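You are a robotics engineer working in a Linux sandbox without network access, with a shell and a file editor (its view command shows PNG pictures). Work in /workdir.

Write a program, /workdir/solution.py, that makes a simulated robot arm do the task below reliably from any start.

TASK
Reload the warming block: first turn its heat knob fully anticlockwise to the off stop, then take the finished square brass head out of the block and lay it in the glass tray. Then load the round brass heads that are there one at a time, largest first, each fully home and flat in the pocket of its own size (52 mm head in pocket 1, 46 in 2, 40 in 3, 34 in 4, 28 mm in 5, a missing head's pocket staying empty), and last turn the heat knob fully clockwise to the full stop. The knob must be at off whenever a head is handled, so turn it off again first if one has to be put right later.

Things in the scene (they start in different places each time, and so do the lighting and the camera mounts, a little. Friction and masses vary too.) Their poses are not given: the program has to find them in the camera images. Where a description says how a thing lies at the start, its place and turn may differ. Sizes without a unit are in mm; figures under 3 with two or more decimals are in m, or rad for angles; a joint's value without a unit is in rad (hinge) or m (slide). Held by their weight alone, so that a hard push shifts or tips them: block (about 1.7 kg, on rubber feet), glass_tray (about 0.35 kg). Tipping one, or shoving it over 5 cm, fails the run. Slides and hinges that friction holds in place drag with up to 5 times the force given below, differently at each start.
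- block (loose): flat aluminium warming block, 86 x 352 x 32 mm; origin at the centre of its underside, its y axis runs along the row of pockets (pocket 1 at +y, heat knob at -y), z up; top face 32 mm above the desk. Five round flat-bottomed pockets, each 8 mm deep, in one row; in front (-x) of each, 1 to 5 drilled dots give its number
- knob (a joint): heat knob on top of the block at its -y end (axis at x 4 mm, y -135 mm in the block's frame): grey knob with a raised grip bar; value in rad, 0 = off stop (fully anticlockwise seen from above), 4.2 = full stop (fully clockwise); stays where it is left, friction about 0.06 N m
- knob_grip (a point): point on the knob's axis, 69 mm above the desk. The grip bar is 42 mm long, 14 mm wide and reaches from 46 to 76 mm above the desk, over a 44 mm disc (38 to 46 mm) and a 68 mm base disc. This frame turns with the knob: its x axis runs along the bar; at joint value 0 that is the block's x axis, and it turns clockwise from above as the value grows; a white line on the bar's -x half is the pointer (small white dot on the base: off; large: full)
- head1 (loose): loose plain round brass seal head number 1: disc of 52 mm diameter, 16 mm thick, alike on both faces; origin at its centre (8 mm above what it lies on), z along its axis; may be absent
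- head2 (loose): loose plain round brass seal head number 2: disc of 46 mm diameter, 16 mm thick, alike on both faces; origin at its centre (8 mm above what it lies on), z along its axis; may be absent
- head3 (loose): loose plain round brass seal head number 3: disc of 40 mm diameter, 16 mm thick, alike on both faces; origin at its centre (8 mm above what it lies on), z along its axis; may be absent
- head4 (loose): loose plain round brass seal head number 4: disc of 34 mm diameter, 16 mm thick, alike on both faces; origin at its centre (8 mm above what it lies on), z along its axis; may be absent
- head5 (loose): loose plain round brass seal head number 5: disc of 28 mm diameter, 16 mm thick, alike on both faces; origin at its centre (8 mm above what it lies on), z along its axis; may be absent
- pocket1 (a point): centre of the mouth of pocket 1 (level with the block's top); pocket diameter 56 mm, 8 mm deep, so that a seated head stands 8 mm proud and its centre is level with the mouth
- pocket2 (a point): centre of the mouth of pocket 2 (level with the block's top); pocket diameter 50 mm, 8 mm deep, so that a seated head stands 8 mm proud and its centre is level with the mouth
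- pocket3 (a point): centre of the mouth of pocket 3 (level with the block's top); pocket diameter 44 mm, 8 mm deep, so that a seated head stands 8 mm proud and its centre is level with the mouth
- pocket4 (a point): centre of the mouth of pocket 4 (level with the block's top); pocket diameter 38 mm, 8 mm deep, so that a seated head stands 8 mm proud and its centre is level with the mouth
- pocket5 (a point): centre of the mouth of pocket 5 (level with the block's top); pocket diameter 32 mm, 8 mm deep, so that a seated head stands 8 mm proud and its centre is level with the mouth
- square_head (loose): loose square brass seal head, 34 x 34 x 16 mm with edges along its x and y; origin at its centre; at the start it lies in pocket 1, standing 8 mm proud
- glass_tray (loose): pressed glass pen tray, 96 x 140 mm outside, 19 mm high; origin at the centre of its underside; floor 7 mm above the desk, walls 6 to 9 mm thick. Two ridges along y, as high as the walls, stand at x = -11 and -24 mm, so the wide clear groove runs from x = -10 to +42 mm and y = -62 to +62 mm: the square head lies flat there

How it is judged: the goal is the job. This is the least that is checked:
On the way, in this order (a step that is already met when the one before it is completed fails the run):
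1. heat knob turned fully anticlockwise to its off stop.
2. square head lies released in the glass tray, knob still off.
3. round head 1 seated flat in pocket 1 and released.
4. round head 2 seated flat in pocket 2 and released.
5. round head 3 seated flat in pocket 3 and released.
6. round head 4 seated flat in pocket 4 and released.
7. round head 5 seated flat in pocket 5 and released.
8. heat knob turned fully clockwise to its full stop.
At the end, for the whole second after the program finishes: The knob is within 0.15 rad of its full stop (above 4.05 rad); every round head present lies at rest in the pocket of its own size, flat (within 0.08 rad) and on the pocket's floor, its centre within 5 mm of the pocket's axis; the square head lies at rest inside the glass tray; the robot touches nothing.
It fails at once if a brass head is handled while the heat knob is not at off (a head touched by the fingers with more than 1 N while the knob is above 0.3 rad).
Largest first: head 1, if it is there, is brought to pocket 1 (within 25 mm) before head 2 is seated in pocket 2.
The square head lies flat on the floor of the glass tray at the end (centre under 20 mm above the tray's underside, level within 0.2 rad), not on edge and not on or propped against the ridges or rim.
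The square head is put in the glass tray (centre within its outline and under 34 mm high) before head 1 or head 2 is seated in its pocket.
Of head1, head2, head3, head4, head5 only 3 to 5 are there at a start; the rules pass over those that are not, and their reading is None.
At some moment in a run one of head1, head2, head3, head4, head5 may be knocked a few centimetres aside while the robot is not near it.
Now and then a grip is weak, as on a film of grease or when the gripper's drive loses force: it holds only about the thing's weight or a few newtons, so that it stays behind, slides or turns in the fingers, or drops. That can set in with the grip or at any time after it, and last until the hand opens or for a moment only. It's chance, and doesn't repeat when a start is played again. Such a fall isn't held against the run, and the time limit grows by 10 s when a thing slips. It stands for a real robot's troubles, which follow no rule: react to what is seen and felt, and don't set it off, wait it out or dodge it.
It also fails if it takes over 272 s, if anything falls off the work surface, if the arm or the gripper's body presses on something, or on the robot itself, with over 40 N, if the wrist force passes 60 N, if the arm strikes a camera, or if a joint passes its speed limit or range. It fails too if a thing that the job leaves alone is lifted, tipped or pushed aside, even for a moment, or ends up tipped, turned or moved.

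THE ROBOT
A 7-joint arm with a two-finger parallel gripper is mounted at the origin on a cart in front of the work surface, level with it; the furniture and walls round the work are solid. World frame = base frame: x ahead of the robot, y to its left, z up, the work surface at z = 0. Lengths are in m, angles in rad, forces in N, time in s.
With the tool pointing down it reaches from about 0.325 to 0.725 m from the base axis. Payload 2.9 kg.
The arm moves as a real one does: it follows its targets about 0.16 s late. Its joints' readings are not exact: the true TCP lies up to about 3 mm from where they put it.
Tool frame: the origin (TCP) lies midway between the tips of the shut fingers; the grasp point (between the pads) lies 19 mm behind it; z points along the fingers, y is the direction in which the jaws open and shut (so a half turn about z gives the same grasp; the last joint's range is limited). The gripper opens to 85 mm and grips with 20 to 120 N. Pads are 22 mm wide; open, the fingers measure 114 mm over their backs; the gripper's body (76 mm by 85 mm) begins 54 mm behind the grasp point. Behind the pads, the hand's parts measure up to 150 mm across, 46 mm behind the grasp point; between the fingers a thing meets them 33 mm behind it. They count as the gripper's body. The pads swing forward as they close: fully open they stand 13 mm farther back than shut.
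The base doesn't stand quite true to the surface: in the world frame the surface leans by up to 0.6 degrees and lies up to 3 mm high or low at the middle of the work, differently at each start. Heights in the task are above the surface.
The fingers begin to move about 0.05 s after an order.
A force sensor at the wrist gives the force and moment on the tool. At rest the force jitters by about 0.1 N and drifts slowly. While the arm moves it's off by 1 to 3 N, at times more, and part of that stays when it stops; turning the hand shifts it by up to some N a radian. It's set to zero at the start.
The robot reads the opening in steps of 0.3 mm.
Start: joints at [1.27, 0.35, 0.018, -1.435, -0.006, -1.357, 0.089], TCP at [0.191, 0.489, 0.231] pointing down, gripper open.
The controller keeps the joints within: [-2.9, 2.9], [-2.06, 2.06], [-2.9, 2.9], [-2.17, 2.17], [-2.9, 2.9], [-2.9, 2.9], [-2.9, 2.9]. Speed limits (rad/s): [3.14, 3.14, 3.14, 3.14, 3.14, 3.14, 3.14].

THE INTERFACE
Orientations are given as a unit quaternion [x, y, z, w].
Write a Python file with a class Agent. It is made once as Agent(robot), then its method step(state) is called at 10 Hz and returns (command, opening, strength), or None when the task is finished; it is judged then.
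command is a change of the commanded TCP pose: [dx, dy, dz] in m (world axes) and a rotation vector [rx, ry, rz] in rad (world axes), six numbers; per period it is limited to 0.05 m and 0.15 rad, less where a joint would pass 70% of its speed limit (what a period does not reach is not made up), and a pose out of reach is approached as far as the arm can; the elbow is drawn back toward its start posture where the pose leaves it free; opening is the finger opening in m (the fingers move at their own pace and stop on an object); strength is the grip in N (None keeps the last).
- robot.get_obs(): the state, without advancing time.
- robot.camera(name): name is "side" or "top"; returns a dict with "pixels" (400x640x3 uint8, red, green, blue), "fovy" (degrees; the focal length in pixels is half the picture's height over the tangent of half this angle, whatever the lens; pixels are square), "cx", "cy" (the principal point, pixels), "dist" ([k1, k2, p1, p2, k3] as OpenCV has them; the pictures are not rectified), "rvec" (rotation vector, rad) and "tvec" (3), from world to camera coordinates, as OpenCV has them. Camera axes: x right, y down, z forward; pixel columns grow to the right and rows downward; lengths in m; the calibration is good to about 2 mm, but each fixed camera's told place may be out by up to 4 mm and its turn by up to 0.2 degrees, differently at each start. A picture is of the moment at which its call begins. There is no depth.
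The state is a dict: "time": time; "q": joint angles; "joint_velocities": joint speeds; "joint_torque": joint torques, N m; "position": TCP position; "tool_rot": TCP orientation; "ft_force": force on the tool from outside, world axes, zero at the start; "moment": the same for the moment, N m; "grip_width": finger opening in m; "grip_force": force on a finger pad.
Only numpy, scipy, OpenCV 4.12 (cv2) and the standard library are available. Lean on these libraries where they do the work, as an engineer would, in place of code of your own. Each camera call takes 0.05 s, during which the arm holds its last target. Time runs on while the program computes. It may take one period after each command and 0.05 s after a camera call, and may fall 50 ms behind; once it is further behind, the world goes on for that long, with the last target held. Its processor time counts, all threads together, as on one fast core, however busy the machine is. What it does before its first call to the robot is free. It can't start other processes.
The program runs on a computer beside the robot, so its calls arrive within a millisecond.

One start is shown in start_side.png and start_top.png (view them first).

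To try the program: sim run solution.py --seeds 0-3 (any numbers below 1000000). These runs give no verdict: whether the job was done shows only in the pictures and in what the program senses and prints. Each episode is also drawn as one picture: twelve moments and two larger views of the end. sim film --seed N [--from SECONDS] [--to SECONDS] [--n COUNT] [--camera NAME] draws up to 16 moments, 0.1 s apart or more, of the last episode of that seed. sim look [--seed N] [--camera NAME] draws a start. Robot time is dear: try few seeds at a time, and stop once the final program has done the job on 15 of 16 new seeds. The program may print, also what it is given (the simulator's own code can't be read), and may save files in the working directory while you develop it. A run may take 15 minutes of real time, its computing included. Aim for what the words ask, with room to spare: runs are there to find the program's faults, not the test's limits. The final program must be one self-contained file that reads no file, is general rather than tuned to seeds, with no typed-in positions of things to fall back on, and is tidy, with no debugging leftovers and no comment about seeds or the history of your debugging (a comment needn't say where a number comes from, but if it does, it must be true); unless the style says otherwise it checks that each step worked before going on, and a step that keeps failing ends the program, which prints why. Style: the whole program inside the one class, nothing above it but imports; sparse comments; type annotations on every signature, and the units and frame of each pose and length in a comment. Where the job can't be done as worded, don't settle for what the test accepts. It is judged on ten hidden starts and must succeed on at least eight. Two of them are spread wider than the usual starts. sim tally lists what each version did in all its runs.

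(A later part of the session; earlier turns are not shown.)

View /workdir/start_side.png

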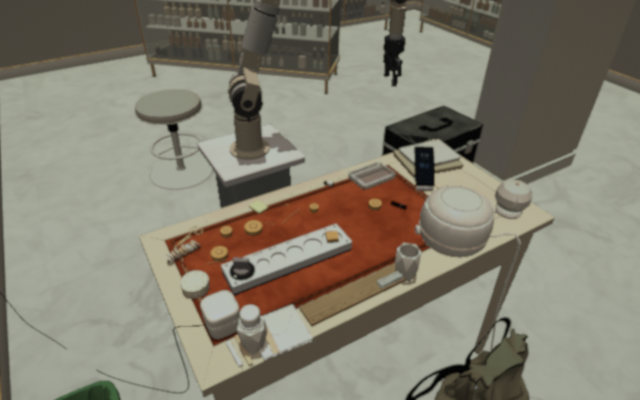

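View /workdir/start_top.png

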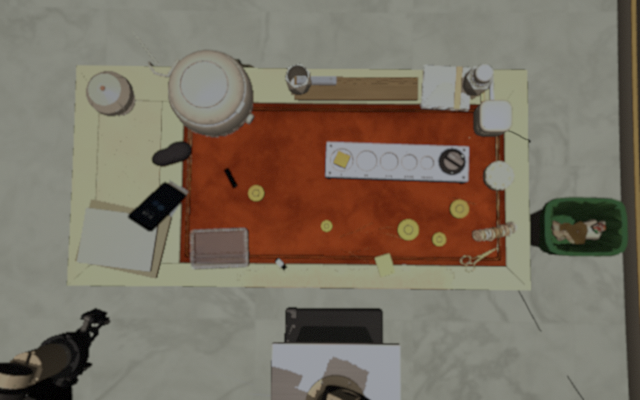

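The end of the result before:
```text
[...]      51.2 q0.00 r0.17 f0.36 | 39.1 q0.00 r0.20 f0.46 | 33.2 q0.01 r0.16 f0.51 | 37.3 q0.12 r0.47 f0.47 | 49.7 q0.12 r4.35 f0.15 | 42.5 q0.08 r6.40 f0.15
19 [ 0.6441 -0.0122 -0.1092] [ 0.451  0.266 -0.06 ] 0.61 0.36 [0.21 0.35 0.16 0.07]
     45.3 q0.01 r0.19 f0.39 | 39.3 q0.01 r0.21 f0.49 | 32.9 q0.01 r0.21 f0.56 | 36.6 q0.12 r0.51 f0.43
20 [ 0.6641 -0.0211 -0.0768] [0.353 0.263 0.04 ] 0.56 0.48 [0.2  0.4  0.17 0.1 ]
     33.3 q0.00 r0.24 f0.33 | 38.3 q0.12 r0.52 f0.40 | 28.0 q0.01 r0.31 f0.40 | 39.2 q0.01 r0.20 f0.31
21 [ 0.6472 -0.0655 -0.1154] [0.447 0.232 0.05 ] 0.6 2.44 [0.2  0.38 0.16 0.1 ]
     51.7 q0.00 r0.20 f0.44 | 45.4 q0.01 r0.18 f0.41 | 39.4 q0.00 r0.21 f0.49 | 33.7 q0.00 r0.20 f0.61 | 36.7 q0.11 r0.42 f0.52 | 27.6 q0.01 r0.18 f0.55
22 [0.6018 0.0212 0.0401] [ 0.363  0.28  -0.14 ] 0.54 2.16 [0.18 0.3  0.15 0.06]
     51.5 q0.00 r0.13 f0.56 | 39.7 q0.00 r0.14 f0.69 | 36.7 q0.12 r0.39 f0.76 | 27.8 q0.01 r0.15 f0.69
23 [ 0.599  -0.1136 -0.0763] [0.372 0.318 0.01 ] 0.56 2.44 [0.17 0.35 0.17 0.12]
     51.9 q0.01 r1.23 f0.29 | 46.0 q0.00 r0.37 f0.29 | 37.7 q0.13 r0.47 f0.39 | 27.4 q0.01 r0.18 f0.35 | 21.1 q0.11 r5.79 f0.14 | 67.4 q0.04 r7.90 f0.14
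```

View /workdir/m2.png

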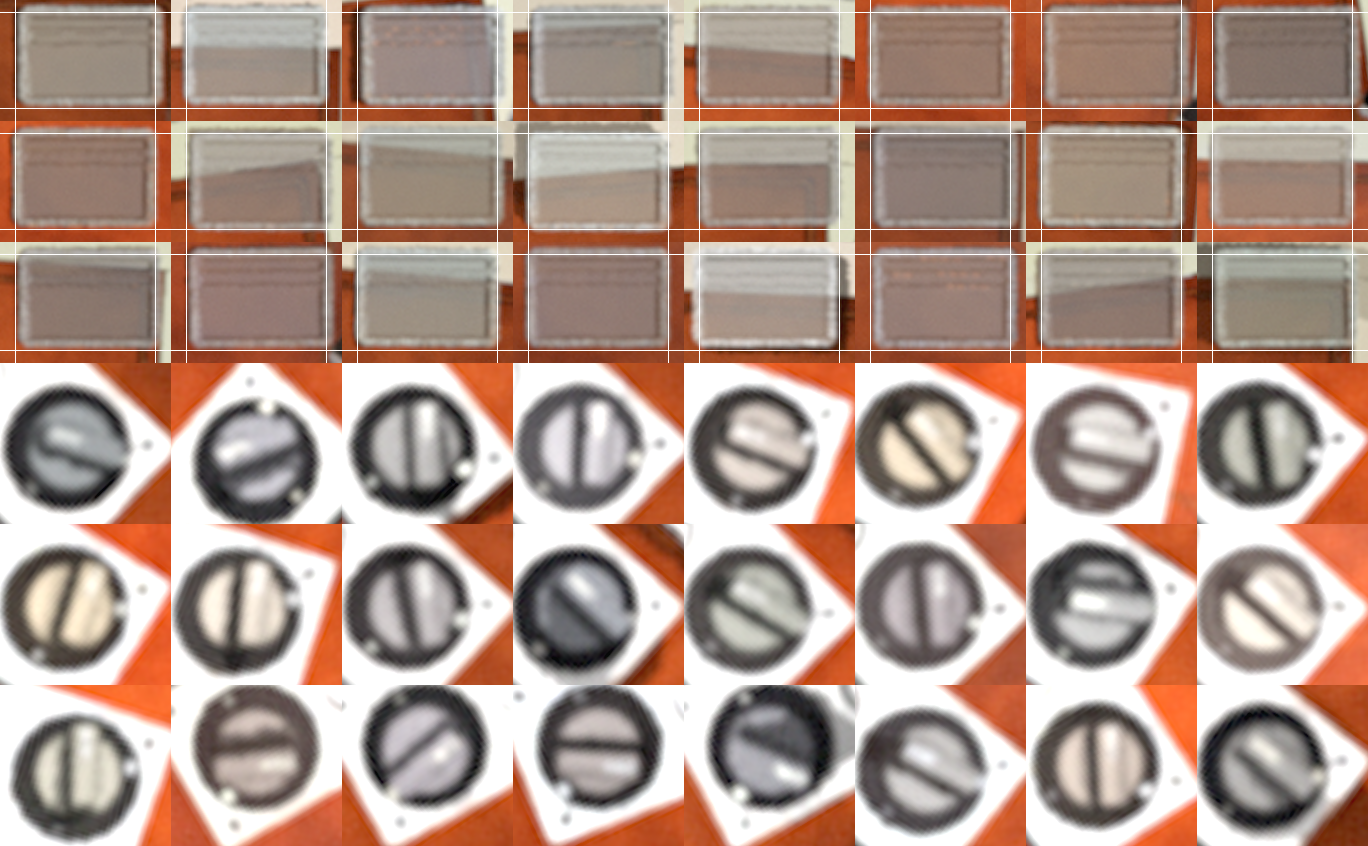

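```bash
cd /workdir; python3 - <<'E'
s=open('part_vision.py').read()
s=s.replace("grid + lean * (top - z)","grid - lean * (top - z)")
a=s.index("    def find_tray"); b=s.index("    def read_knob")
s=s[:a]+'''    def find_tray(self) -> np.ndarray:
        def outline(view: np.ndarray) -> np.ndarray:
            nx, ny = (round(h / 0.004) for h in self.TRAY_HALF)
            gx, gy = (np.abs(g) / (np.abs(g) + 0.06) for g in np.gradient(view[..., 2] ** 0.45))
            long_side, short_side = cv2.blur(gx, (2 * ny - 5, 1)), cv2.blur(gy, (1, 2 * nx - 5))
            sides = np.prod([np.roll(long_side, s * nx, 0) * np.roll(short_side, s * ny, 1) for s in (-1, 1)], axis=0)
            glass = cv2.blur((view[..., 2] > 0.08).astype(np.float32), (2 * ny - 3, 2 * nx - 3))
            return sides ** 0.25 * glass ** 4 * (1 - cv2.blur(np.maximum(gx, gy), (ny + 1, nx + 1)))

        def rim(view: np.ndarray) -> np.ndarray:
            total = np.zeros(view.shape[:2], np.float32)
            for axis, slope in enumerate(np.gradient(view[..., 2] ** 0.45)):
                slope = slope / (np.abs(slope) + 0.02)
                window = (1, 71) if axis else (111, 1)
                rise, edge = cv2.blur(slope, window), cv2.blur(np.abs(slope), window)
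                half = round(self.TRAY_HALF[axis] * 1e3)
                for s in (-1, 1):
                    total += np.roll(edge, -s * half, axis) + s * np.roll(rise, -s * (half - 7), axis)
            return np.pad(total[75:-75, 75:-75], 75)

        pose, score = self.search(0.016, np.arange(-1.54, 1.57, 0.07), 0.004, self.WORK, 0.56, outline)
        self.dbg = score
        if score < 0.2:
            raise RuntimeError("the glass tray isn't to be seen")
        return self.search(0.016, pose[2] + np.arange(-0.09, 0.091, 0.015), 0.001, pose, 0.087, rim)[0]

'''+s[b:]
open('part_vision.py','w').write(s)
E
sed -i 's/(.047,.069)/(.048,.070)/' head0.py; cat head0.py part_vision.py > vis0.py
sed -i "s/r{h\['rough'\]\*1e3:.2f} f{h\['face'\]:.2f}\" for h in b)/{h['xy'].round(2)}\" for h in b if h['rough']>.002)/" v3.py;  OMP_NUM_THREADS=1 python3 v3.py
```

View /workdir/m2.png

```text
0 [ 0.6447 -0.0122  0.0504] [ 0.42   0.293 -0.015] 0.69 1.16 [0.21 0.25 0.12 0.05]
     
1 [ 0.6008 -0.0439  0.1247] [0.352 0.309 0.01 ] 0.49 2.08 [0.15 0.24 0.12 0.16]
     28.1 q0.14 [ 0.4  -0.52] | 26.7 q0.12 [ 0.46 -0.52] | 18.2 q0.09 [ 0.43 -0.51] | 35.7 q0.11 [ 0.45 -0.54] | 19.4 q0.10 [ 0.48 -0.51] | 18.3 q0.06 [ 0.39 -0.52] | 18.4 q0.04 [ 0.5  -0.53]
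2 [ 0.6027  0.0166 -0.1172] [ 0.414  0.336 -0.095] 0.58 2.2 [0.16 0.25 0.12 0.11]
     45.9 q0.10 [ 0.42 -0.53] | 20.8 q0.07 [ 0.46 -0.55] | 19.2 q0.11 [ 0.39 -0.53] | 18.4 q0.05 [ 0.48 -0.52]
3 [ 0.6261 -0.024   0.0569] [ 0.376  0.328 -0.04 ] 0.53 2.44 [0.15 0.25 0.13 0.07]
     
4 [ 0.5755 -0.0403  0.126 ] [0.347 0.261 0.085] 0.5 1.56 [0.18 0.41 0.2  0.1 ]
     
5 [ 0.5646 -0.1499  0.0472] [0.447 0.219 0.1  ] 0.64 2.0 [0.23 0.42 0.2  0.09]
     
6 [ 0.5294 -0.1105 -0.0334] [0.462 0.309 0.115] 0.63 1.52 [0.23 0.28 0.13 0.07]
     
7 [ 0.6301 -0.1452 -0.0703] [ 0.458  0.313 -0.14 ] 0.66 2.28 [0.18 0.41 0.2  0.09]
     
8 [ 0.6032 -0.0772  0.0794] [ 0.442  0.248 -0.07 ] 0.68 2.88 [0.21 0.37 0.18 0.08]
     
9 [ 0.567  -0.0889  0.076 ] [ 0.365  0.333 -0.14 ] 0.52 2.96 [0.21 0.36 0.17 0.08]
     
10 [ 0.6497 -0.0828 -0.0409] [0.373 0.271 0.1  ] 0.58 2.2 [0.2  0.34 0.17 0.17]
     35.5 q0.12 [ 0.45 -0.52] | 43.5 q0.08 [ 0.45 -0.55] | 27.4 q0.14 [ 0.4  -0.52] | 18.7 q0.09 [ 0.43 -0.52]
11 [ 0.6639 -0.0701 -0.0244] [ 0.349  0.269 -0.07 ] 0.58 1.6 [0.17 0.25 0.12 0.16]
     32.2 q0.16 [ 0.39 -0.52] | 43.0 q0.11 [ 0.41 -0.53] | 43.1 q0.17 [ 0.44 -0.53] | 18.5 q0.07 [ 0.47 -0.52] | 21.9 q0.14 [ 0.45 -0.55]
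12 [ 0.6686 -0.0591 -0.0927] [0.361 0.334 0.   ] 0.45 1.28 [0.17 0.31 0.15 0.08]
     
13 [ 0.6369 -0.0952 -0.103 ] [0.398 0.314 0.015] 0.62 2.2 [0.19 0.31 0.15 0.09]
     
14 [ 0.5533 -0.093   0.0427] [0.413 0.305 0.085] 0.69 1.12 [0.18 0.28 0.12 0.18]
     25.9 q0.10 [ 0.4  -0.52] | 57.4 q0.07 [ 0.43 -0.56] | 22.6 q0.17 [ 0.45 -0.52] | 19.7 q0.09 [ 0.47 -0.52] | 18.0 q0.06 [ 0.38 -0.53] | 67.4 q0.04 [ 0.5  -0.53]
15 [ 0.6534 -0.0936 -0.07  ] [0.36  0.264 0.025] 0.52 1.52 [0.17 0.29 0.16 0.07]
     
16 [ 0.6072  0.0514 -0.0419] [0.378 0.313 0.055] 0.61 2.84 [0.16 0.29 0.15 0.06]
     
17 [ 0.6325 -0.0122 -0.0402] [0.461 0.308 0.03 ] 0.66 1.96 [0.2  0.33 0.16 0.08]
     
18 [ 0.6522 -0.0143 -0.1184] [0.37  0.266 0.07 ] 0.57 1.36 [0.2  0.28 0.15 0.1 ]
     49.7 q0.12 [ 0.42 -0.53] | 42.5 q0.08 [ 0.44 -0.55]
19 [ 0.6441 -0.0122 -0.1092] [ 0.447  0.266 -0.07 ] 0.68 1.96 [0.19 0.33 0.16 0.06]
     
20 [ 0.6641 -0.0211 -0.0768] [0.35  0.258 0.04 ] 0.6 2.44 [0.16 0.28 0.13 0.07]
     
21 [ 0.6472 -0.0655 -0.1154] [0.442 0.236 0.055] 0.66 1.36 [0.17 0.26 0.15 0.1 ]
     
22 [0.6018 0.0212 0.0401] [ 0.357  0.281 -0.14 ] 0.57 2.12 [0.17 0.3  0.12 0.06]
     
23 [ 0.599  -0.1136 -0.0763] [0.368 0.321 0.005] 0.53 1.56 [0.18 0.29 0.17 0.1 ]
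     21.1 q0.11 [ 0.46 -0.56] | 67.4 q0.04 [ 0.41 -0.53]
```

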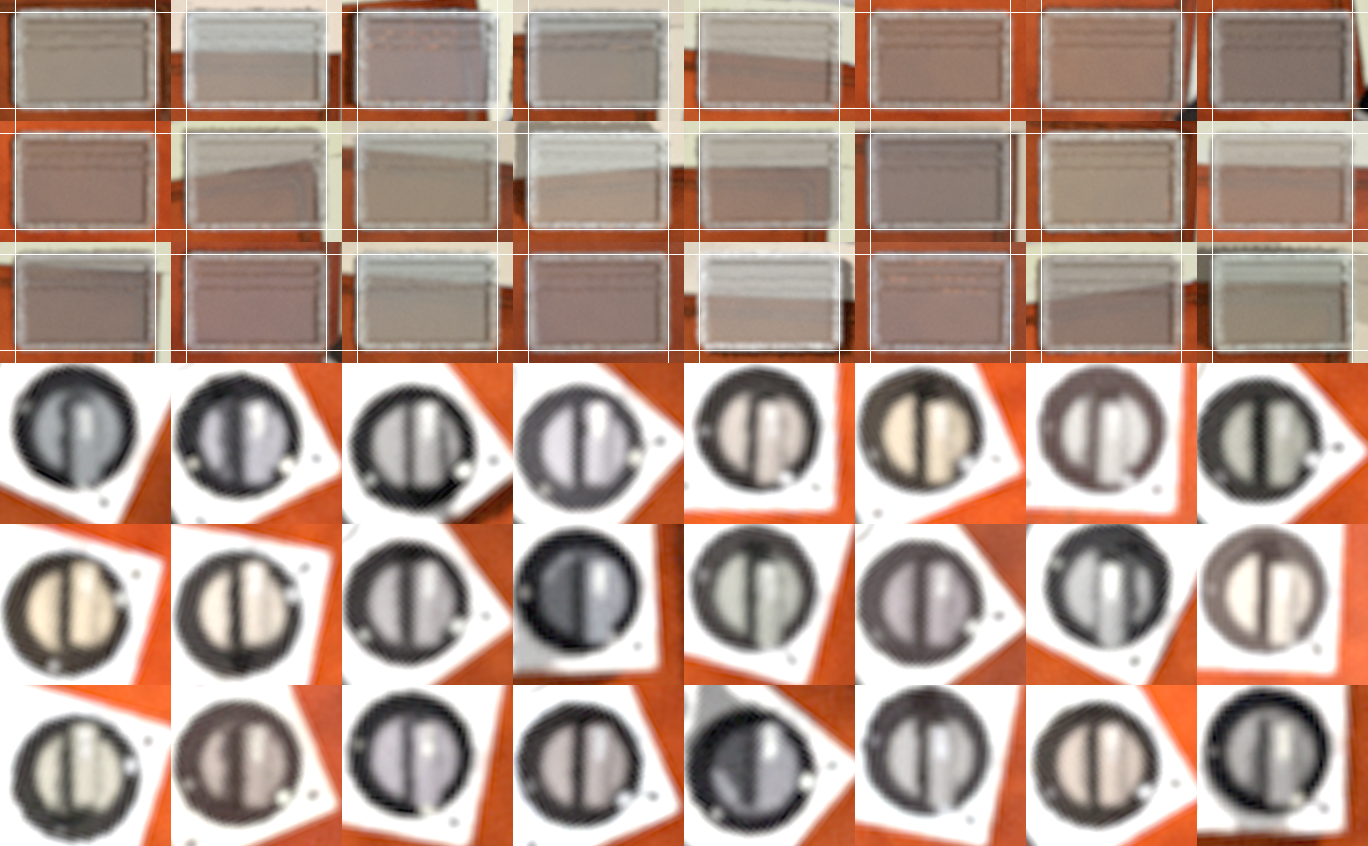

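```bash
cd /workdir; cat head0.py part_vision.py > e1.py; cat >> e1.py <<'E'
import pickle
class Agent(V):
    def __init__(s,r):
        s.robot=r; s.g=None; s.log=[]; s.open=.085; s.str=20; s.tag=''
    def step(s,st):
        s.st=st
        if s.g is None:
            s.p=np.array(st['position']); s.R=Rotation.from_quat(st['tool_rot']); m=s.R.as_matrix(); s.yaw=np.arctan2(m[1,0],m[0,0]); s.pc=s.p.copy(); s.g=s.run()
        try: next(s.g)
        except StopIteration:
            pickle.dump(s.log,open('/workdir/e1.pkl','wb')); return None
        s.log.append(dict(st,cmd=s.p.copy(),yaw=s.yaw,tag=s.tag,open=s.open))
        R=Rotation.from_euler('xz',[np.pi,s.yaw]); d=np.r_[s.p-s.pc,(R*s.R.inv()).as_rotvec()]; s.R=R; s.pc=s.p.copy()
        return d,s.open,s.str
    def move(s,p,yaw,T):
        p0,y0=s.p.copy(),s.yaw; n=int(T*10)
        for i in range(1,n+1):
            u=i/n; u=u*u*(3-2*u); s.p=p0+(np.array(p)-p0)*u; s.yaw=y0+(yaw-y0)*u; yield
    def wait(s,n):
        for _ in range(n): yield
    def run(s):
        s.shoot(); s.block=b=s.find_block(); k=s.read_knob()
        s.tag='go'; s.open=0
        xy=s.place(b,(-.03,0.047))
        yield from s.move([*xy,.1],b[2],2.5); yield from s.wait(8)
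        s.tag='rot'; yield from s.move(s.p,b[2]+2.0,2); yield from s.wait(6); yield from s.move(s.p,b[2],2);yield from s.wait(6)
        s.tag='down'; yield from s.move([*xy,.042],b[2],1); yield from s.wait(6)
        f0=s.st['ft_force'].copy(); s.tag='touch'
        while s.st['ft_force'][2]-f0[2]<3 and s.p[2]>.02: s.p=s.p-[0,0,.0006]; yield
        s.tag='hold'; yield from s.wait(8)
        s.tag='up'
        for _ in range(10): s.p=s.p+[0,0,.0004]; yield
        yield from s.wait(3)
        yield from s.move([*xy,.1],b[2],.8)
        s.tag='knob'; s.open=.04; xy=s.place(b,s.KNOB)
        yield from s.move([*xy,.1],b[2]-k,1.5)
        yield from s.move([*xy,.055],b[2]-k,1); yield from s.wait(6)
        s.tag='close'
        while s.open>.008: s.open-=.0015; yield
        yield from s.wait(6)
        s.tag='wig'; ey=s.turn(s.yaw)[:,1]; ex=s.turn(s.yaw)[:,0]; p0=s.p.copy()
        for d in (ey,-ey,ex,-ex,0*ex):
            yield from s.move(p0+np.r_[d*.001,0],s.yaw,.3); yield from s.wait(4)
        s.tag='turn'; m0=s.st['moment'][2]
        while s.yaw<b[2]+.2 and abs(s.st['moment'][2]-m0)<.8:
            s.yaw+=.08 if s.yaw<b[2]-.25 else .02; yield
        yield from s.wait(5); s.tag='rel'; s.open=.04; yield from s.wait(8)
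        yield from s.move([*xy,.12],s.yaw,1); yield from s.move([.19,.49,.23],1.2,2.5);yield from s.wait(3)
        s.shoot(); b2=s.fit_block(b); s.block=b2; print(b,b2,k,s.read_knob())
E
sim run e1.py --seeds 0
cat > pl.py <<'E'
import pickle,sys,numpy as np
from scipy.spatial.transform import Rotation
np.set_printoptions(precision=2,suppress=True,linewidth=200,floatmode='fixed')
for l in pickle.load(open(sys.argv[1],'rb')):
    if len(sys.argv)>2 and not float(sys.argv[2])<=l['time']<=float(sys.argv[3]): continue
    m=Rotation.from_quat(l['tool_rot']).as_matrix()
    print(f"{l['time']:.1f} {l['tag']:5s} c{l['cmd']*1e3} e{(l['position']-l['cmd'])*1e3} y{l['yaw']:.2f} {np.arctan2(m[1,0],m[0,0]):.3f} q7 {l['q'][6]:.2f} F{l['ft_force']} M{l['moment']*10} w{l['open']*1e3:.1f} {l['grip_width']*1e3:.1f} g{l['grip_force']:.0f}")
E
python3 pl.py e1.pkl 0 17
```

```bash
cd /workdir; python3 pl.py e1.pkl 17 32
```

```text
seed 0: ran (34.12 s, 0.22 s of it while the program computed)
  peaks (forces smoothed over 0.04 s; joint_speed as a share of its limit): {'wrist_N': 26.42, 'joint_speed': 0.44}
  printed:
    [ 0.64473582 -0.0122052   0.05044335] [ 0.64504479 -0.01227886  0.05171498] 1.1600000000000004 -0.03999999999999998
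seed 0 drawn, picture: /workdir/pics/film_27_0.png
1 run
0.0 go    c[190.77 488.33 227.60] e[-1.98  2.14  0.60] y1.19 1.198 q7 0.09 F[0.00 0.00 0.00] M[-0.03 -0.02 -0.05] w0.0 85.5 g0
0.3 go    c[196.49 482.16 225.87] e[-7.64  8.37  2.37] y1.18 1.197 q7 0.09 F[-0.01 -0.15 -0.09] M[0.03 0.05 0.08] w0.0 79.9 g0
0.4 go    c[205.63 472.30 223.10] e[-15.11  18.21   5.73] y1.15 1.196 q7 0.09 F[-0.19  1.05  0.47] M[0.51 0.06 0.03] w0.0 66.2 g0
0.5 go    c[217.86 459.10 219.40] e[-25.77  27.56   8.97] y1.12 1.191 q7 0.09 F[-1.40  0.37 -0.19] M[0.15 0.97 0.21] w0.0 51.7 g0
0.6 go    c[232.85 442.92 214.86] e[-31.76  34.56  11.82] y1.08 1.169 q7 0.09 F[-0.26  1.00 -1.07] M[ 0.14  0.34 -0.01] w0.0 36.2 g0
0.7 go    c[250.28 424.10 209.59] e[-36.04  40.64  14.48] y1.03 1.139 q7 0.09 F[-0.46  0.78  0.41] M[0.15 0.46 0.07] w0.0 20.2 g0
0.8 go    c[269.83 403.00 203.67] e[-41.42  46.66  16.46] y0.98 1.100 q7 0.09 F[-1.64  0.14  1.07] M[ 0.20  0.35 -0.12] w0.0 4.8 g0
0.9 go    c[291.16 379.97 197.22] e[-46.19  52.09  18.11] y0.92 1.055 q7 0.08 F[-0.54 -0.18 -0.49] M[0.05 0.32 0.05] w0.0 0.0 g0
1.0 go    c[313.96 355.36 190.32] e[-50.30  56.81  19.52] y0.86 1.005 q7 0.07 F[-1.10 -0.25 -0.78] M[ 0.25  0.22 -0.09] w0.0 0.0 g0
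1.1 go    c[337.90 329.52 183.07] e[-53.74  60.84  20.69] y0.79 0.950 q7 0.06 F[-0.37  1.39  0.02] M[0.16 0.15 0.07] w0.0 0.0 g0
1.2 go    c[362.66 302.80 175.58] e[-56.49  64.03  21.66] y0.73 0.891 q7 0.05 F[ 0.34  0.23 -0.88] M[0.26 0.10 0.09] w0.0 0.0 g0
1.3 go    c[387.90 275.56 167.94] e[-58.47  66.49  24.33] y0.66 0.828 q7 0.03 F[-0.62  0.27  0.04] M[-0.01  0.29  0.10] w0.0 0.0 g0
1.4 go    c[413.30 248.14 160.25] e[-59.54  68.04  25.96] y0.59 0.762 q7 0.02 F[-0.17  1.71 -0.78] M[0.12 0.17 0.03] w0.0 0.0 g0
1.5 go    c[438.54 220.89 152.62] e[-60.05  68.57  26.23] y0.52 0.695 q7 -0.00 F[0.57 0.34 0.05] M[ 0.30 -0.09  0.01] w0.0 0.0 g0
1.6 go    c[463.29 194.17 145.13] e[-62.06  66.25  24.03] y0.45 0.626 q7 -0.02 F[-0.70 -0.03 -0.52] M[-0.07  0.20  0.10] w0.0 0.0 g0
1.7 go    c[487.23 168.33 137.88] e[-62.53  64.17  23.15] y0.39 0.558 q7 -0.04 F[ 0.67 -0.54  0.01] M[0.10 0.19 0.01] w0.0 0.0 g0
1.8 go    c[510.03 143.72 130.98] e[-60.70  62.30  22.72] y0.33 0.490 q7 -0.05 F[-0.09  1.30 -0.83] M[-0.10  0.07 -0.02] w0.0 0.0 g0
1.9 go    c[531.37 120.69 124.52] e[-58.04  59.34  22.01] y0.27 0.425 q7 -0.07 F[ 0.73 -0.26 -0.14] M[-0.03 -0.14  0.02] w0.0 0.0 g0
2.0 go    c[550.92  99.59 118.61] e[-54.51  55.42  21.04] y0.22 0.361 q7 -0.07 F[ 1.08 -0.90 -0.35] M[-0.07 -0.11  0.15] w0.0 0.0 g0
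2.1 go    c[568.35  80.78 113.33] e[-49.53  50.15  19.86] y0.17 0.301 q7 -0.07 F[ 0.41 -0.66 -0.63] M[-0.04 -0.02  0.01] w0.0 0.0 g0
2.2 go    c[583.34  64.59 108.80] e[-43.01  42.32  18.73] y0.13 0.244 q7 -0.07 F[ 0.05 -0.21 -0.49] M[ 0.00 -0.27 -0.00] w0.0 0.0 g0
2.3 go    c[595.57  51.40 105.10] e[-36.77  33.09  16.93] y0.10 0.190 q7 -0.06 F[0.19 0.24 0.40] M[-0.18 -0.08 -0.07] w0.0 0.0 g0
2.4 go    c[604.70  41.53 102.33] e[-29.65  21.89  14.85] y0.07 0.141 q7 -0.06 F[ 0.21 -1.99 -0.57] M[-1.49 -0.28 -0.01] w0.0 0.0 g0
2.5 go    c[610.43  35.36 100.60] e[-22.22  14.17  12.37] y0.06 0.105 q7 -0.04 F[ 0.53  0.03 -0.17] M[ 0.04 -0.19  0.02] w0.0 0.0 g0
2.6 go    c[612.40  33.22 100.00] e[-13.89   5.18   9.56] y0.05 0.075 q7 -0.03 F[ 0.47 -1.02  0.12] M[-0.54 -0.24 -0.07] w0.0 0.0 g0
2.7 go    c[612.40  33.22 100.00] e[-5.95 -0.54  6.81] y0.05 0.057 q7 -0.02 F[ 0.52 -0.50 -0.39] M[-0.34 -0.40  0.15] w0.0 0.0 g0
2.8 go    c[612.40  33.22 100.00] e[-1.07 -2.43  4.90] y0.05 0.051 q7 -0.02 F[ 0.86  0.01 -0.62] M[-0.28 -0.23 -0.03] w0.0 0.0 g0
2.9 go    c[612.40  33.22 100.00] e[ 0.77 -2.15  3.94] y0.05 0.050 q7 -0.01 F[ 0.21 -0.48 -0.10] M[-0.01 -0.10  0.01] w0.0 0.0 g0
3.0 go    c[612.40  33.22 100.00] e[ 1.45 -1.45  3.35] y0.05 0.051 q7 -0.01 F[ 0.47 -0.15  0.24] M[ 0.10 -0.15 -0.18] w0.0 0.0 g0
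3.1 go    c[612.40  33.22 100.00] e[ 1.89 -0.60  2.64] y0.05 0.053 q7 -0.00 F[ 0.58 -0.11 -0.09] M[-0.19 -0.19  0.09] w0.0 0.0 g0
3.2 go    c[612.40  33.22 100.00] e[2.26 0.44 1.94] y0.05 0.055 q7 0.00 F[ 0.31 -0.36 -0.43] M[-0.03 -0.33 -0.06] w0.0 0.0 g0
3.3 go    c[612.40  33.22 100.00] e[2.63 1.72 1.29] y0.05 0.057 q7 0.01 F[ 0.48 -0.33  0.15] M[ 0.02 -0.11  0.00] w0.0 0.0 g0
3.4 go    c[612.40  33.22 100.00] e[2.49 3.24 1.31] y0.05 0.059 q7 0.01 F[-0.01 -0.34 -0.04] M[ 0.09  0.02 -0.07] w0.0 0.0 g0
3.5 rot   c[612.40  33.22 100.00] e[1.92 1.54 1.85] y0.06 0.057 q7 0.01 F[-0.02 -0.22 -0.03] M[-0.19  0.05 -0.12] w0.0 0.0 g0
3.6 rot   c[612.40  33.22 100.00] e[ 1.98 -0.14  2.42] y0.11 0.056 q7 0.02 F[ 0.08 -0.35 -0.08] M[-0.06 -0.04  0.07] w0.0 0.0 g0
3.7 rot   c[612.40  33.22 100.00] e[ 1.96 -0.80  2.77] y0.17 0.066 q7 0.01 F[ 0.11 -0.23 -0.31] M[-0.20  0.05  0.02] w0.0 0.0 g0
3.8 rot   c[612.40  33.22 100.00] e[ 1.95 -1.07  2.92] y0.26 0.097 q7 -0.02 F[ 0.28 -0.29 -0.10] M[-0.10 -0.06 -0.07] w0.0 0.0 g0
3.9 rot   c[612.40  33.22 100.00] e[ 1.94 -1.30  3.01] y0.36 0.150 q7 -0.06 F[ 0.41 -0.13 -0.27] M[-0.04  0.10 -0.09] w0.0 0.0 g0
4.0 rot   c[612.40  33.22 100.00] e[ 1.91 -1.43  3.03] y0.48 0.225 q7 -0.13 F[ 0.04 -0.09 -0.36] M[0.05 0.00 0.03] w0.0 0.0 g0
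4.1 rot   c[612.40  33.22 100.00] e[ 1.92 -1.45  3.01] y0.61 0.319 q7 -0.21 F[ 0.23 -0.16  0.53] M[ 0.14 -0.01  0.07] w0.0 0.0 g0
4.2 rot   c[612.40  33.22 100.00] e[ 1.90 -1.48  3.03] y0.75 0.429 q7 -0.31 F[ 0.10 -0.59 -0.16] M[ 0.04 -0.04  0.03] w0.0 0.0 g0
4.3 rot   c[612.40  33.22 100.00] e[ 1.92 -1.52  3.05] y0.90 0.554 q7 -0.42 F[ 0.45 -0.50  0.04] M[ 0.06 -0.06  0.08] w0.0 0.0 g0
4.4 rot   c[612.40  33.22 100.00] e[ 1.89 -1.54  3.00] y1.05 0.690 q7 -0.55 F[-0.43  0.17 -0.58] M[-0.04  0.08 -0.14] w0.0 0.0 g0
4.5 rot   c[612.40  33.22 100.00] e[ 1.91 -1.54  3.04] y1.20 0.834 q7 -0.68 F[ 0.14  0.63 -0.54] M[ 0.04 -0.08 -0.09] w0.0 0.0 g0
4.6 rot   c[612.40  33.22 100.00] e[ 1.91 -1.59  3.07] y1.35 0.980 q7 -0.81 F[ 0.43  0.32 -0.53] M[-0.02  0.08 -0.06] w0.0 0.0 g0
4.7 rot   c[612.40  33.22 100.00] e[ 1.91 -1.59  3.08] y1.49 1.128 q7 -0.95 F[-0.04 -0.43 -0.59] M[ 0.15  0.03 -0.15] w0.0 0.0 g0
4.8 rot   c[612.40  33.22 100.00] e[ 1.95 -1.62  3.12] y1.62 1.274 q7 -1.08 F[-0.69 -0.63 -0.03] M[ 0.05 -0.00  0.04] w0.0 0.0 g0
4.9 rot   c[612.40  33.22 100.00] e[ 2.03 -1.65  3.14] y1.74 1.416 q7 -1.21 F[-0.02 -0.24 -0.02] M[0.03 0.01 0.10] w0.0 0.0 g0
5.0 rot   c[612.40  33.22 100.00] e[ 2.23 -1.64  3.17] y1.84 1.551 q7 -1.34 F[-0.13  0.08  0.13] M[0.13 0.34 0.00] w0.0 0.0 g0
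5.1 rot   c[612.40  33.22 100.00] e[ 2.47 -1.61  3.20] y1.93 1.675 q7 -1.45 F[-0.09 -0.32 -0.79] M[-0.03  0.18 -0.02] w0.0 0.0 g0
5.2 rot   c[612.40  33.22 100.00] e[ 2.76 -1.54  3.25] y1.99 1.786 q7 -1.56 F[-0.86 -0.87 -0.57] M[-0.10  0.20 -0.08] w0.0 0.0 g0
5.3 rot   c[612.40  33.22 100.00] e[ 3.04 -1.53  3.26] y2.04 1.881 q7 -1.65 F[-0.00 -0.56 -0.05] M[-0.02  0.26  0.03] w0.0 0.0 g0
5.4 rot   c[612.40  33.22 100.00] e[ 3.23 -1.47  3.27] y2.05 1.956 q7 -1.72 F[-0.52  0.17  0.08] M[0.06 0.28 0.01] w0.0 0.0 g0
5.5 rot   c[612.40  33.22 100.00] e[ 3.37 -1.61  3.28] y2.05 2.008 q7 -1.77 F[-0.63  0.03 -0.03] M[-0.05  0.26 -0.01] w0.0 0.0 g0
5.6 rot   c[612.40  33.22 100.00] e[ 3.20 -2.12  3.26] y2.05 2.037 q7 -1.80 F[-0.50 -0.20  0.11] M[0.04 0.24 0.02] w0.0 0.0 g0
5.7 rot   c[612.40  33.22 100.00] e[ 2.56 -3.34  3.31] y2.05 2.049 q7 -1.81 F[-0.12  0.06  0.17] M[-0.06  0.06 -0.05] w0.0 0.0 g0
5.8 rot   c[612.40  33.22 100.00] e[ 1.46 -3.88  3.06] y2.05 2.052 q7 -1.82 F[-0.28 -0.11 -0.15] M[ 0.12  0.07 -0.03] w0.0 0.0 g0
5.9 rot   c[612.40  33.22 100.00] e[ 0.44 -3.55  2.84] y2.05 2.052 q7 -1.82 F[-0.44 -0.11 -0.32] M[ 0.04  0.26 -0.05] w0.0 0.0 g0
6.0 rot   c[612.40  33.22 100.00] e[ 0.87 -2.63  3.81] y2.05 2.053 q7 -1.83 F[-0.05 -0.10  0.28] M[0.02 0.12 0.05] w0.0 0.0 g0
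6.1 rot   c[612.40  33.22 100.00] e[ 1.53 -2.09  4.74] y2.04 2.053 q7 -1.83 F[-0.37  0.30  0.01] M[ 0.10  0.08 -0.04] w0.0 0.0 g0
6.2 rot   c[612.40  33.22 100.00] e[ 1.98 -1.70  5.43] y1.99 2.051 q7 -1.83 F[-0.52  0.12  0.17] M[0.05 0.22 0.09] w0.0 0.0 g0
6.3 rot   c[612.40  33.22 100.00] e[ 1.99 -1.17  4.86] y1.93 2.039 q7 -1.82 F[-0.71 -0.25 -0.30] M[ 0.08  0.05 -0.05] w0.0 0.0 g0
6.4 rot   c[612.40  33.22 100.00] e[ 1.87 -0.06  4.10] y1.84 2.009 q7 -1.80 F[-0.47 -0.25 -0.17] M[-0.10  0.08  0.10] w0.0 0.0 g0
6.5 rot   c[612.40  33.22 100.00] e[1.69 0.63 3.77] y1.74 1.957 q7 -1.75 F[-0.84 -0.07  0.01] M[ 0.06  0.29 -0.15] w0.0 0.0 g0
6.6 rot   c[612.40  33.22 100.00] e[1.56 0.38 3.72] y1.62 1.882 q7 -1.69 F[-0.95 -0.46 -0.27] M[-0.08  0.21  0.03] w0.0 0.0 g0
6.7 rot   c[612.40  33.22 100.00] e[1.38 0.44 3.64] y1.49 1.788 q7 -1.60 F[ 0.28  0.10 -0.14] M[ 0.03  0.09 -0.15] w0.0 0.0 g0
6.8 rot   c[612.40  33.22 100.00] e[1.27 0.44 3.61] y1.35 1.677 q7 -1.50 F[-0.43 -0.18 -0.37] M[-0.17  0.02  0.17] w0.0 0.0 g0
6.9 rot   c[612.40  33.22 100.00] e[1.21 0.54 3.54] y1.20 1.553 q7 -1.39 F[-0.20  0.34  0.66] M[ 0.17  0.09 -0.09] w0.0 0.0 g0
7.0 rot   c[612.40  33.22 100.00] e[1.25 0.59 3.51] y1.05 1.417 q7 -1.26 F[-0.28  0.00  0.06] M[ 0.04 -0.01 -0.08] w0.0 0.0 g0
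7.1 rot   c[612.40  33.22 100.00] e[1.43 0.69 3.49] y0.90 1.273 q7 -1.13 F[-0.42  0.09  0.29] M[0.04 0.20 0.07] w0.0 0.0 g0
7.2 rot   c[612.40  33.22 100.00] e[1.73 0.80 3.43] y0.75 1.124 q7 -1.00 F[0.13 0.86 1.00] M[ 0.05  0.05 -0.05] w0.0 0.0 g0
7.3 rot   c[612.40  33.22 100.00] e[2.09 0.89 3.41] y0.61 0.975 q7 -0.86 F[-0.18  0.60 -0.08] M[ 0.03 -0.14 -0.04] w0.0 0.0 g0
7.4 rot   c[612.40  33.22 100.00] e[1.98 0.94 3.37] y0.48 0.828 q7 -0.72 F[0.35 0.20 0.13] M[0.09 0.07 0.07] w0.0 0.0 g0
7.5 rot   c[612.40  33.22 100.00] e[1.95 1.00 3.31] y0.36 0.686 q7 -0.59 F[-0.04  0.43 -0.13] M[ 0.07 -0.05  0.04] w0.0 0.0 g0
7.6 rot   c[612.40  33.22 100.00] e[2.00 1.03 3.36] y0.26 0.551 q7 -0.47 F[ 0.38  0.25 -0.40] M[ 0.10 -0.16 -0.02] w0.0 0.0 g0
7.7 rot   c[612.40  33.22 100.00] e[1.99 1.11 3.29] y0.17 0.427 q7 -0.35 F[-0.14  0.12 -0.54] M[ 0.00 -0.18  0.00] w0.0 0.0 g0
7.8 rot   c[612.40  33.22 100.00] e[2.00 1.10 3.30] y0.11 0.316 q7 -0.25 F[0.12 0.17 0.02] M[ 0.02 -0.11 -0.02] w0.0 0.0 g0
7.9 rot   c[612.40  33.22 100.00] e[2.01 1.15 3.29] y0.06 0.222 q7 -0.16 F[ 0.53 -0.09  0.37] M[ 0.05 -0.11 -0.12] w0.0 0.0 g0
8.0 rot   c[612.40  33.22 100.00] e[2.01 1.16 3.26] y0.05 0.146 q7 -0.08 F[ 0.15 -0.24  0.07] M[-0.13  0.12 -0.13] w0.0 0.0 g0
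8.1 rot   c[612.40  33.22 100.00] e[2.04 1.17 3.31] y0.05 0.094 q7 -0.03 F[0.21 0.15 0.01] M[-0.09 -0.04 -0.02] w0.0 0.0 g0
8.2 rot   c[612.40  33.22 100.00] e[2.01 1.14 3.31] y0.05 0.065 q7 -0.00 F[ 0.09 -0.21  0.04] M[ 0.02 -0.23 -0.09] w0.0 0.0 g0
8.3 rot   c[612.40  33.22 100.00] e[2.12 1.15 3.07] y0.05 0.053 q7 0.01 F[ 0.16 -0.14 -0.05] M[-0.00  0.03  0.00] w0.0 0.0 g0
8.4 rot   c[612.40  33.22 100.00] e[2.57 0.68 2.67] y0.05 0.051 q7 0.01 F[ 0.13 -0.58  0.11] M[-0.01 -0.08 -0.02] w0.0 0.0 g0
8.5 rot   c[612.40  33.22 100.00] e[3.06 0.18 2.18] y0.05 0.051 q7 0.02 F[ 0.08 -0.34  0.21] M[ 0.00 -0.23 -0.11] w0.0 0.0 g0
8.6 rot   c[612.40  33.22 100.00] e[ 2.48 -0.45  1.06] y0.05 0.051 q7 0.02 F[ 0.32 -0.20 -0.38] M[-0.13  0.04 -0.02] w0.0 0.0 g0
8.7 down  c[612.40  33.22  98.38] e[ 1.85 -0.95  2.98] y0.05 0.051 q7 0.02 F[ 0.19 -0.45 -0.18] M[ 0.06 -0.02 -0.04] w0.0 0.0 g0
8.8 down  c[612.40  33.22  93.97] e[ 1.86 -1.22  7.93] y0.05 0.051 q7 0.03 F[ 0.50 -0.22 -0.02] M[-0.00 -0.08  0.06] w0.0 0.0 g0
8.9 down  c[612.40  33.22  87.47] e[ 2.03 -1.34 13.78] y0.05 0.051 q7 0.03 F[ 0.16 -0.16  0.01] M[-0.10 -0.08 -0.02] w0.0 0.0 g0
9.0 down  c[612.40  33.22  79.58] e[ 2.05 -1.36 19.14] y0.05 0.051 q7 0.03 F[-0.08 -0.72  0.37] M[-0.09 -0.11 -0.02] w0.0 0.0 g0
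9.1 down  c[612.40  33.22  71.00] e[ 2.52 -1.30 24.66] y0.05 0.051 q7 0.03 F[-0.15 -0.65  0.08] M[-0.20  0.17 -0.05] w0.0 0.0 g0
9.2 down  c[612.40  33.22  62.42] e[ 3.14 -1.27 28.11] y0.05 0.052 q7 0.04 F[ 0.59 -0.32  0.39] M[ 0.02  0.05 -0.11] w0.0 0.0 g0
9.3 down  c[612.40  33.22  54.53] e[ 2.72 -1.20 26.81] y0.05 0.052 q7 0.04 F[ 0.68 -0.24  0.25] M[ 0.14  0.14 -0.07] w0.0 0.0 g0
9.4 down  c[612.40  33.22  48.03] e[ 2.38 -1.27 23.74] y0.05 0.052 q7 0.04 F[ 0.46 -0.11 -0.19] M[ 0.05 -0.09 -0.12] w0.0 0.0 g0
9.5 down  c[612.40  33.22  43.62] e[ 2.14 -1.31 19.31] y0.05 0.052 q7 0.04 F[ 0.43 -0.66 -0.03] M[-0.08  0.01  0.02] w0.0 0.0 g0
9.6 down  c[612.40  33.22  42.00] e[ 1.99 -1.36 13.49] y0.05 0.052 q7 0.04 F[ 0.40 -0.44 -0.08] M[-0.00  0.05 -0.04] w0.0 0.0 g0
9.7 down  c[612.40  33.22  42.00] e[ 1.89 -1.33  8.03] y0.05 0.052 q7 0.05 F[ 0.23 -0.73  0.14] M[-0.36 -0.09 -0.14] w0.0 0.0 g0
9.8 down  c[612.40  33.22  42.00] e[ 1.90 -1.39  5.00] y0.05 0.052 q7 0.05 F[ 0.15 -0.30 -0.11] M[-0.02  0.00 -0.03] w0.0 0.0 g0
9.9 down  c[612.40  33.22  42.00] e[ 1.98 -1.36  3.84] y0.05 0.052 q7 0.05 F[ 0.28 -0.39 -0.02] M[-0.06 -0.13  0.03] w0.0 0.0 g0
10.0 down  c[612.40  33.22  42.00] e[ 1.95 -1.37  3.14] y0.05 0.052 q7 0.05 F[ 0.01 -0.47 -0.00] M[-0.21 -0.03 -0.13] w0.0 0.0 g0
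10.1 down  c[612.40  33.22  42.00] e[ 1.79 -1.40  2.55] y0.05 0.052 q7 0.05 F[ 0.25 -0.36  0.11] M[ 0.04 -0.10  0.08] w0.0 0.0 g0
10.2 down  c[612.40  33.22  42.00] e[ 1.65 -1.41  2.04] y0.05 0.052 q7 0.06 F[ 0.22 -0.11  0.19] M[-0.04 -0.09 -0.00] w0.0 0.0 g0
10.3 touch c[612.40  33.22  41.40] e[ 1.47 -1.45  2.09] y0.05 0.052 q7 0.06 F[ 0.25 -0.34  0.02] M[-0.09 -0.14  0.08] w0.0 0.0 g0
10.4 touch c[612.40  33.22  40.80] e[ 1.36 -1.44  2.21] y0.05 0.052 q7 0.06 F[ 0.27 -0.48  0.16] M[ 0.07 -0.20  0.01] w0.0 0.0 g0
10.5 touch c[612.40  33.22  40.20] e[ 1.28 -1.48  2.26] y0.05 0.052 q7 0.06 F[ 0.54 -0.10  0.16] M[-0.06 -0.01  0.12] w0.0 0.0 g0
10.6 touch c[612.40  33.22  39.60] e[ 1.30 -1.46  2.32] y0.05 0.052 q7 0.06 F[ 0.27 -0.35  0.11] M[-0.08 -0.06  0.00] w0.0 0.0 g0
10.7 touch c[612.40  33.22  39.00] e[ 1.25 -1.46  2.36] y0.05 0.052 q7 0.06 F[ 0.50 -0.28  0.06] M[-0.01 -0.11  0.01] w0.0 0.0 g0
10.8 touch c[612.40  33.22  38.40] e[ 1.54 -1.42  3.21] y0.05 0.052 q7 0.07 F[ 0.20 -0.26  0.34] M[-0.03 -0.10 -0.07] w0.0 0.0 g0
10.9 touch c[612.40  33.22  37.80] e[ 1.73 -1.40  3.84] y0.05 0.052 q7 0.07 F[ 0.25 -0.25  0.26] M[ 0.06 -0.05 -0.16] w0.0 0.0 g0
11.0 touch c[612.40  33.22  37.20] e[ 1.84 -1.39  4.21] y0.05 0.052 q7 0.07 F[ 0.31 -0.12  0.17] M[-0.04 -0.14 -0.04] w0.0 0.0 g0
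11.1 touch c[612.40  33.22  36.60] e[ 1.89 -1.36  4.41] y0.05 0.052 q7 0.07 F[ 0.38 -0.16  0.01] M[ 0.05 -0.01 -0.08] w0.0 0.0 g0
11.2 touch c[612.40  33.22  36.00] e[ 1.89 -1.35  4.53] y0.05 0.052 q7 0.07 F[-0.02 -0.21 -0.06] M[ 0.04 -0.05 -0.10] w0.0 0.0 g0
11.3 touch c[612.40  33.22  35.40] e[ 1.95 -1.39  4.66] y0.05 0.052 q7 0.07 F[ 0.07 -0.27 -0.01] M[-0.08 -0.08 -0.01] w0.0 0.0 g0
11.4 touch c[612.40  33.22  34.80] e[ 2.01 -1.36  4.80] y0.05 0.052 q7 0.07 F[-0.06 -0.32 -0.07] M[ 0.01  0.09 -0.00] w0.0 0.0 g0
11.5 touch c[612.40  33.22  34.20] e[ 2.05 -1.35  4.96] y0.05 0.052 q7 0.08 F[ 0.04 -0.28 -0.30] M[ 0.05 -0.12 -0.00] w0.0 0.0 g0
11.6 touch c[612.40  33.22  33.60] e[ 2.12 -1.37  5.14] y0.05 0.052 q7 0.08 F[ 0.13 -0.12 -0.09] M[-0.16 -0.09  0.02] w0.0 0.0 g0
11.7 touch c[612.40  33.22  33.00] e[ 2.15 -1.31  5.30] y0.05 0.052 q7 0.08 F[ 0.10 -0.34  0.05] M[-0.06 -0.01 -0.03] w0.0 0.0 g0
11.8 touch c[612.40  33.22  32.40] e[ 2.20 -1.34  5.49] y0.05 0.052 q7 0.08 F[ 0.22 -0.35 -0.04] M[-0.01 -0.08 -0.06] w0.0 0.0 g0
11.9 touch c[612.40  33.22  31.80] e[ 2.30 -1.32  5.74] y0.05 0.052 q7 0.08 F[ 0.13 -0.31 -0.05] M[-0.02  0.01 -0.16] w0.0 0.0 g0
12.0 touch c[612.40  33.22  31.20] e[ 2.37 -1.31  5.95] y0.05 0.052 q7 0.08 F[ 0.45 -0.15 -0.18] M[ 0.12 -0.05  0.02] w0.0 0.0 g0
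12.1 touch c[612.40  33.22  30.60] e[ 2.42 -1.29  6.19] y0.05 0.052 q7 0.08 F[ 0.55 -0.37 -0.18] M[ 0.01 -0.15  0.01] w0.0 0.0 g0
12.2 touch c[612.40  33.22  30.00] e[ 2.48 -1.28  6.41] y0.05 0.052 q7 0.08 F[ 0.40 -0.26 -0.21] M[ 0.16 -0.16 -0.07] w0.0 0.0 g0
12.3 touch c[612.40  33.22  29.40] e[ 2.60 -1.28  6.68] y0.05 0.052 q7 0.08 F[ 0.24 -0.25 -0.15] M[ 0.13 -0.19 -0.11] w0.0 0.0 g0
12.4 touch c[612.40  33.22  28.80] e[ 2.61 -1.32  6.58] y0.05 0.052 q7 0.08 F[ 0.40  0.00 -0.03] M[-0.00 -0.12 -0.04] w0.0 0.0 g0
12.5 touch c[612.40  33.22  28.20] e[ 2.33 -1.33  5.81] y0.05 0.052 q7 0.09 F[0.19 0.13 0.01] M[ 0.00 -0.03 -0.03] w0.0 0.0 g0
12.6 touch c[612.40  33.22  27.60] e[ 2.22 -1.31  5.68] y0.05 0.052 q7 0.09 F[0.28 0.24 2.38] M[ 0.53  0.12 -0.02] w0.0 0.0 g1
12.7 hold  c[612.40  33.22  27.60] e[ 2.20 -1.33  5.57] y0.05 0.052 q7 0.09 F[-0.44  0.36  7.16] M[ 1.23  1.51 -0.08] w0.0 0.0 g4
12.8 hold  c[612.40  33.22  27.60] e[ 2.22 -1.36  5.53] y0.05 0.052 q7 0.09 F[-0.88  0.61  9.55] M[ 1.58  2.54 -0.05] w0.0 0.0 g5
12.9 hold  c[612.40  33.22  27.60] e[ 2.23 -1.33  5.50] y0.05 0.052 q7 0.09 F[-1.86  0.71 12.15] M[ 1.75  4.54 -0.03] w0.0 0.0 g6
13.0 hold  c[612.40  33.22  27.60] e[ 2.22 -1.32  5.45] y0.05 0.053 q7 0.09 F[-2.42  0.70 13.88] M[ 1.76  5.46 -0.04] w0.0 0.0 g7
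13.1 hold  c[612.40  33.22  27.60] e[ 2.21 -1.35  5.43] y0.05 0.053 q7 0.09 F[-2.94  0.90 15.35] M[ 1.96  6.74 -0.22] w0.0 0.0 g8
13.2 hold  c[612.40  33.22  27.60] e[ 2.22 -1.33  5.41] y0.05 0.053 q7 0.09 F[-3.69  1.02 16.91] M[ 1.88  8.06 -0.19] w0.0 0.0 g8
13.3 hold  c[612.40  33.22  27.60] e[ 2.22 -1.33  5.36] y0.05 0.053 q7 0.09 F[-4.32  1.00 18.21] M[ 2.14  9.08 -0.10] w0.0 0.0 g9
13.4 hold  c[612.40  33.22  27.60] e[ 2.24 -1.33  5.34] y0.05 0.053 q7 0.09 F[-4.96  1.05 19.65] M[ 1.99 10.25 -0.15] w0.0 0.0 g10
13.5 up    c[612.40  33.22  28.00] e[ 2.24 -1.34  4.96] y0.05 0.053 q7 0.09 F[-5.52  1.17 20.88] M[ 2.25 11.55 -0.21] w0.0 0.0 g10
13.6 up    c[612.40  33.22  28.40] e[ 2.26 -1.33  4.52] y0.05 0.053 q7 0.09 F[-6.26  1.16 22.15] M[ 2.27 12.61 -0.21] w0.0 0.0 g11
13.7 up    c[612.40  33.22  28.80] e[ 2.25 -1.28  4.12] y0.05 0.053 q7 0.09 F[-6.80  1.16 23.18] M[ 2.31 13.98 -0.29] w0.0 0.0 g12
13.8 up    c[612.40  33.22  29.20] e[ 2.29 -1.30  3.72] y0.05 0.053 q7 0.09 F[-7.67  1.17 24.26] M[ 2.30 15.33 -0.17] w0.0 0.0 g12
13.9 up    c[612.40  33.22  29.60] e[ 2.26 -1.31  3.25] y0.05 0.053 q7 0.09 F[-8.46  1.13 25.16] M[ 2.14 16.96 -0.35] w0.0 0.0 g13
14.0 up    c[612.40  33.22  30.00] e[ 2.27 -1.35  2.88] y0.05 0.053 q7 0.09 F[-7.78  1.15 25.03] M[ 2.34 15.48 -0.37] w0.0 0.0 g12
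14.1 up    c[612.40  33.22  30.40] e[ 2.23 -1.35  2.47] y0.05 0.053 q7 0.09 F[-7.24  1.29 24.96] M[ 2.41 14.55 -0.25] w0.0 0.0 g12
14.2 up    c[612.40  33.22  30.80] e[ 2.24 -1.28  2.08] y0.05 0.053 q7 0.10 F[-6.60  1.28 24.17] M[ 2.26 13.22 -0.31] w0.0 0.0 g12
14.3 up    c[612.40  33.22  31.20] e[ 2.24 -1.30  1.73] y0.05 0.053 q7 0.10 F[-6.08  0.93 21.88] M[ 2.00 12.08 -0.19] w0.0 0.0 g11
14.4 up    c[612.40  33.22  31.60] e[ 2.23 -1.32  1.34] y0.05 0.053 q7 0.10 F[-5.37  0.98 20.24] M[ 2.00 10.77 -0.27] w0.0 0.0 g10
14.5 up    c[612.40  33.22  31.60] e[ 2.23 -1.35  1.38] y0.05 0.053 q7 0.10 F[-4.59  0.81 18.62] M[ 1.80  9.55 -0.22] w0.0 0.0 g9
14.6 up    c[612.40  33.22  31.60] e[ 2.20 -1.31  1.36] y0.05 0.053 q7 0.10 F[-4.11  0.73 17.49] M[ 1.84  8.50 -0.07] w0.0 0.0 g9
14.7 up    c[612.40  33.22  31.60] e[ 2.18 -1.34  1.36] y0.05 0.053 q7 0.10 F[-4.02  0.68 16.96] M[ 1.70  8.37 -0.20] w0.0 0.0 g8
14.8 up    c[612.40  33.22  34.54] e[ 2.22 -1.33 -1.54] y0.05 0.053 q7 0.10 F[-4.03  0.77 16.68] M[ 1.72  8.55 -0.07] w0.0 0.0 g8
14.9 up    c[612.40  33.22  42.29] e[ 2.20 -1.32 -9.22] y0.05 0.053 q7 0.10 F[-2.96  0.58 13.59] M[ 1.36  6.25 -0.14] w0.0 0.0 g7
15.0 up    c[612.40  33.22  53.24] e[  2.17  -1.31 -19.98] y0.05 0.052 q7 0.10 F[ 0.46 -0.27  2.84] M[-0.07 -0.43 -0.09] w0.0 -0.0 g1
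15.1 up    c[612.40  33.22  65.80] e[ -0.56  -1.60 -29.69] y0.05 0.052 q7 0.10 F[ 0.19 -0.10 -0.27] M[-0.06 -0.21 -0.07] w0.0 0.0 g0
15.2 up    c[612.40  33.22  78.36] e[ -2.66  -1.86 -32.73] y0.05 0.052 q7 0.10 F[-0.63  0.21 -0.48] M[-0.17  0.09 -0.01] w0.0 0.0 g0
15.3 up    c[612.40  33.22  89.31] e[ -0.64  -1.62 -29.82] y0.05 0.052 q7 0.10 F[ 0.35 -0.17 -0.21] M[-0.13 -0.04  0.02] w0.0 0.0 g0
15.4 up    c[612.40  33.22  97.06] e[  0.66  -1.37 -23.89] y0.05 0.052 q7 0.10 F[ 0.54 -0.64 -0.13] M[-0.09  0.01  0.03] w0.0 0.0 g0
15.5 up    c[612.40  33.22 100.00] e[  1.44  -1.51 -14.67] y0.05 0.052 q7 0.10 F[ 0.17 -0.20  0.13] M[0.03 0.03 0.06] w0.0 0.0 g0
15.6 knob  c[612.95  30.93 100.00] e[ 1.26  0.84 -5.46] y0.04 0.052 q7 0.10 F[ 0.67 -0.57  0.32] M[-0.10 -0.27 -0.03] w40.0 0.0 g0
15.7 knob  c[614.50  24.47 100.00] e[-0.13  7.22 -0.20] y-0.01 0.050 q7 0.10 F[ 0.92  0.01 -0.04] M[ 0.21 -0.06 -0.08] w40.0 5.9 g0
15.8 knob  c[616.89  14.50 100.00] e[-2.08 15.95  1.85] y-0.07 0.040 q7 0.11 F[ 0.56  0.01 -0.13] M[ 0.22 -0.09  0.03] w40.0 20.8 g0
15.9 knob  c[619.97   1.64 100.00] e[-3.48 24.87  4.21] y-0.15 0.012 q7 0.13 F[ 0.68  0.44 -0.26] M[ 0.02 -0.13  0.03] w40.0 35.6 g0
16.0 knob  c[623.59 -13.46 100.00] e[-4.36 31.15  7.54] y-0.25 -0.041 q7 0.16 F[0.47 0.35 0.12] M[ 0.10 -0.13 -0.14] w40.0 40.1 g0
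16.1 knob  c[627.59 -30.16 100.00] e[-5.60 36.69  8.23] y-0.36 -0.113 q7 0.21 F[ 0.76 -0.34  0.21] M[ 0.23  0.06 -0.01] w40.0 40.1 g0
16.2 knob  c[631.82 -47.82 100.00] e[-6.53 40.71  8.35] y-0.47 -0.200 q7 0.27 F[ 0.16 -0.47 -0.01] M[0.07 0.02 0.08] w40.0 40.1 g0
16.3 knob  c[636.12 -65.79 100.00] e[-7.10 43.00  8.37] y-0.59 -0.301 q7 0.34 F[ 0.66 -0.78 -0.20] M[ 0.03 -0.01 -0.05] w40.0 40.1 g0
16.4 knob  c[640.35 -83.45 100.00] e[-7.28 43.68  8.37] y-0.70 -0.409 q7 0.41 F[ 0.30 -1.50 -0.14] M[ 0.09 -0.03 -0.01] w40.0 40.1 g0
16.5 knob  c[ 644.35 -100.15  100.00] e[-7.07 42.75  8.42] y-0.81 -0.522 q7 0.49 F[-0.22 -0.49  0.38] M[-0.04 -0.18 -0.13] w40.0 40.1 g0
16.6 knob  c[ 647.97 -115.25  100.00] e[-6.53 40.14  8.40] y-0.91 -0.635 q7 0.57 F[-0.11 -0.44  0.06] M[-0.21 -0.07 -0.11] w40.0 40.1 g0
16.7 knob  c[ 651.05 -128.11  100.00] e[-5.61 35.97  8.40] y-0.99 -0.744 q7 0.65 F[ 0.13 -0.25  0.64] M[-0.18 -0.11  0.06] w40.0 40.1 g0
16.8 knob  c[ 653.44 -138.08  100.00] e[-4.31 30.06  8.45] y-1.05 -0.845 q7 0.72 F[-0.20 -0.71  0.12] M[-0.28  0.03 -0.25] w40.0 40.1 g0
16.9 knob  c[ 654.99 -144.54  100.00] e[-2.72 22.21  8.45] y-1.09 -0.934 q7 0.78 F[ 0.76 -1.14  0.23] M[-0.38 -0.17 -0.11] w40.0 40.1 g0
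17.0 knob  c[ 655.54 -146.83  100.00] e[-1.02 11.79  8.40] y-1.11 -1.008 q7 0.84 F[-0.12 -1.23  0.12] M[-0.06 -0.05 -0.06] w40.0 40.1 g0
```

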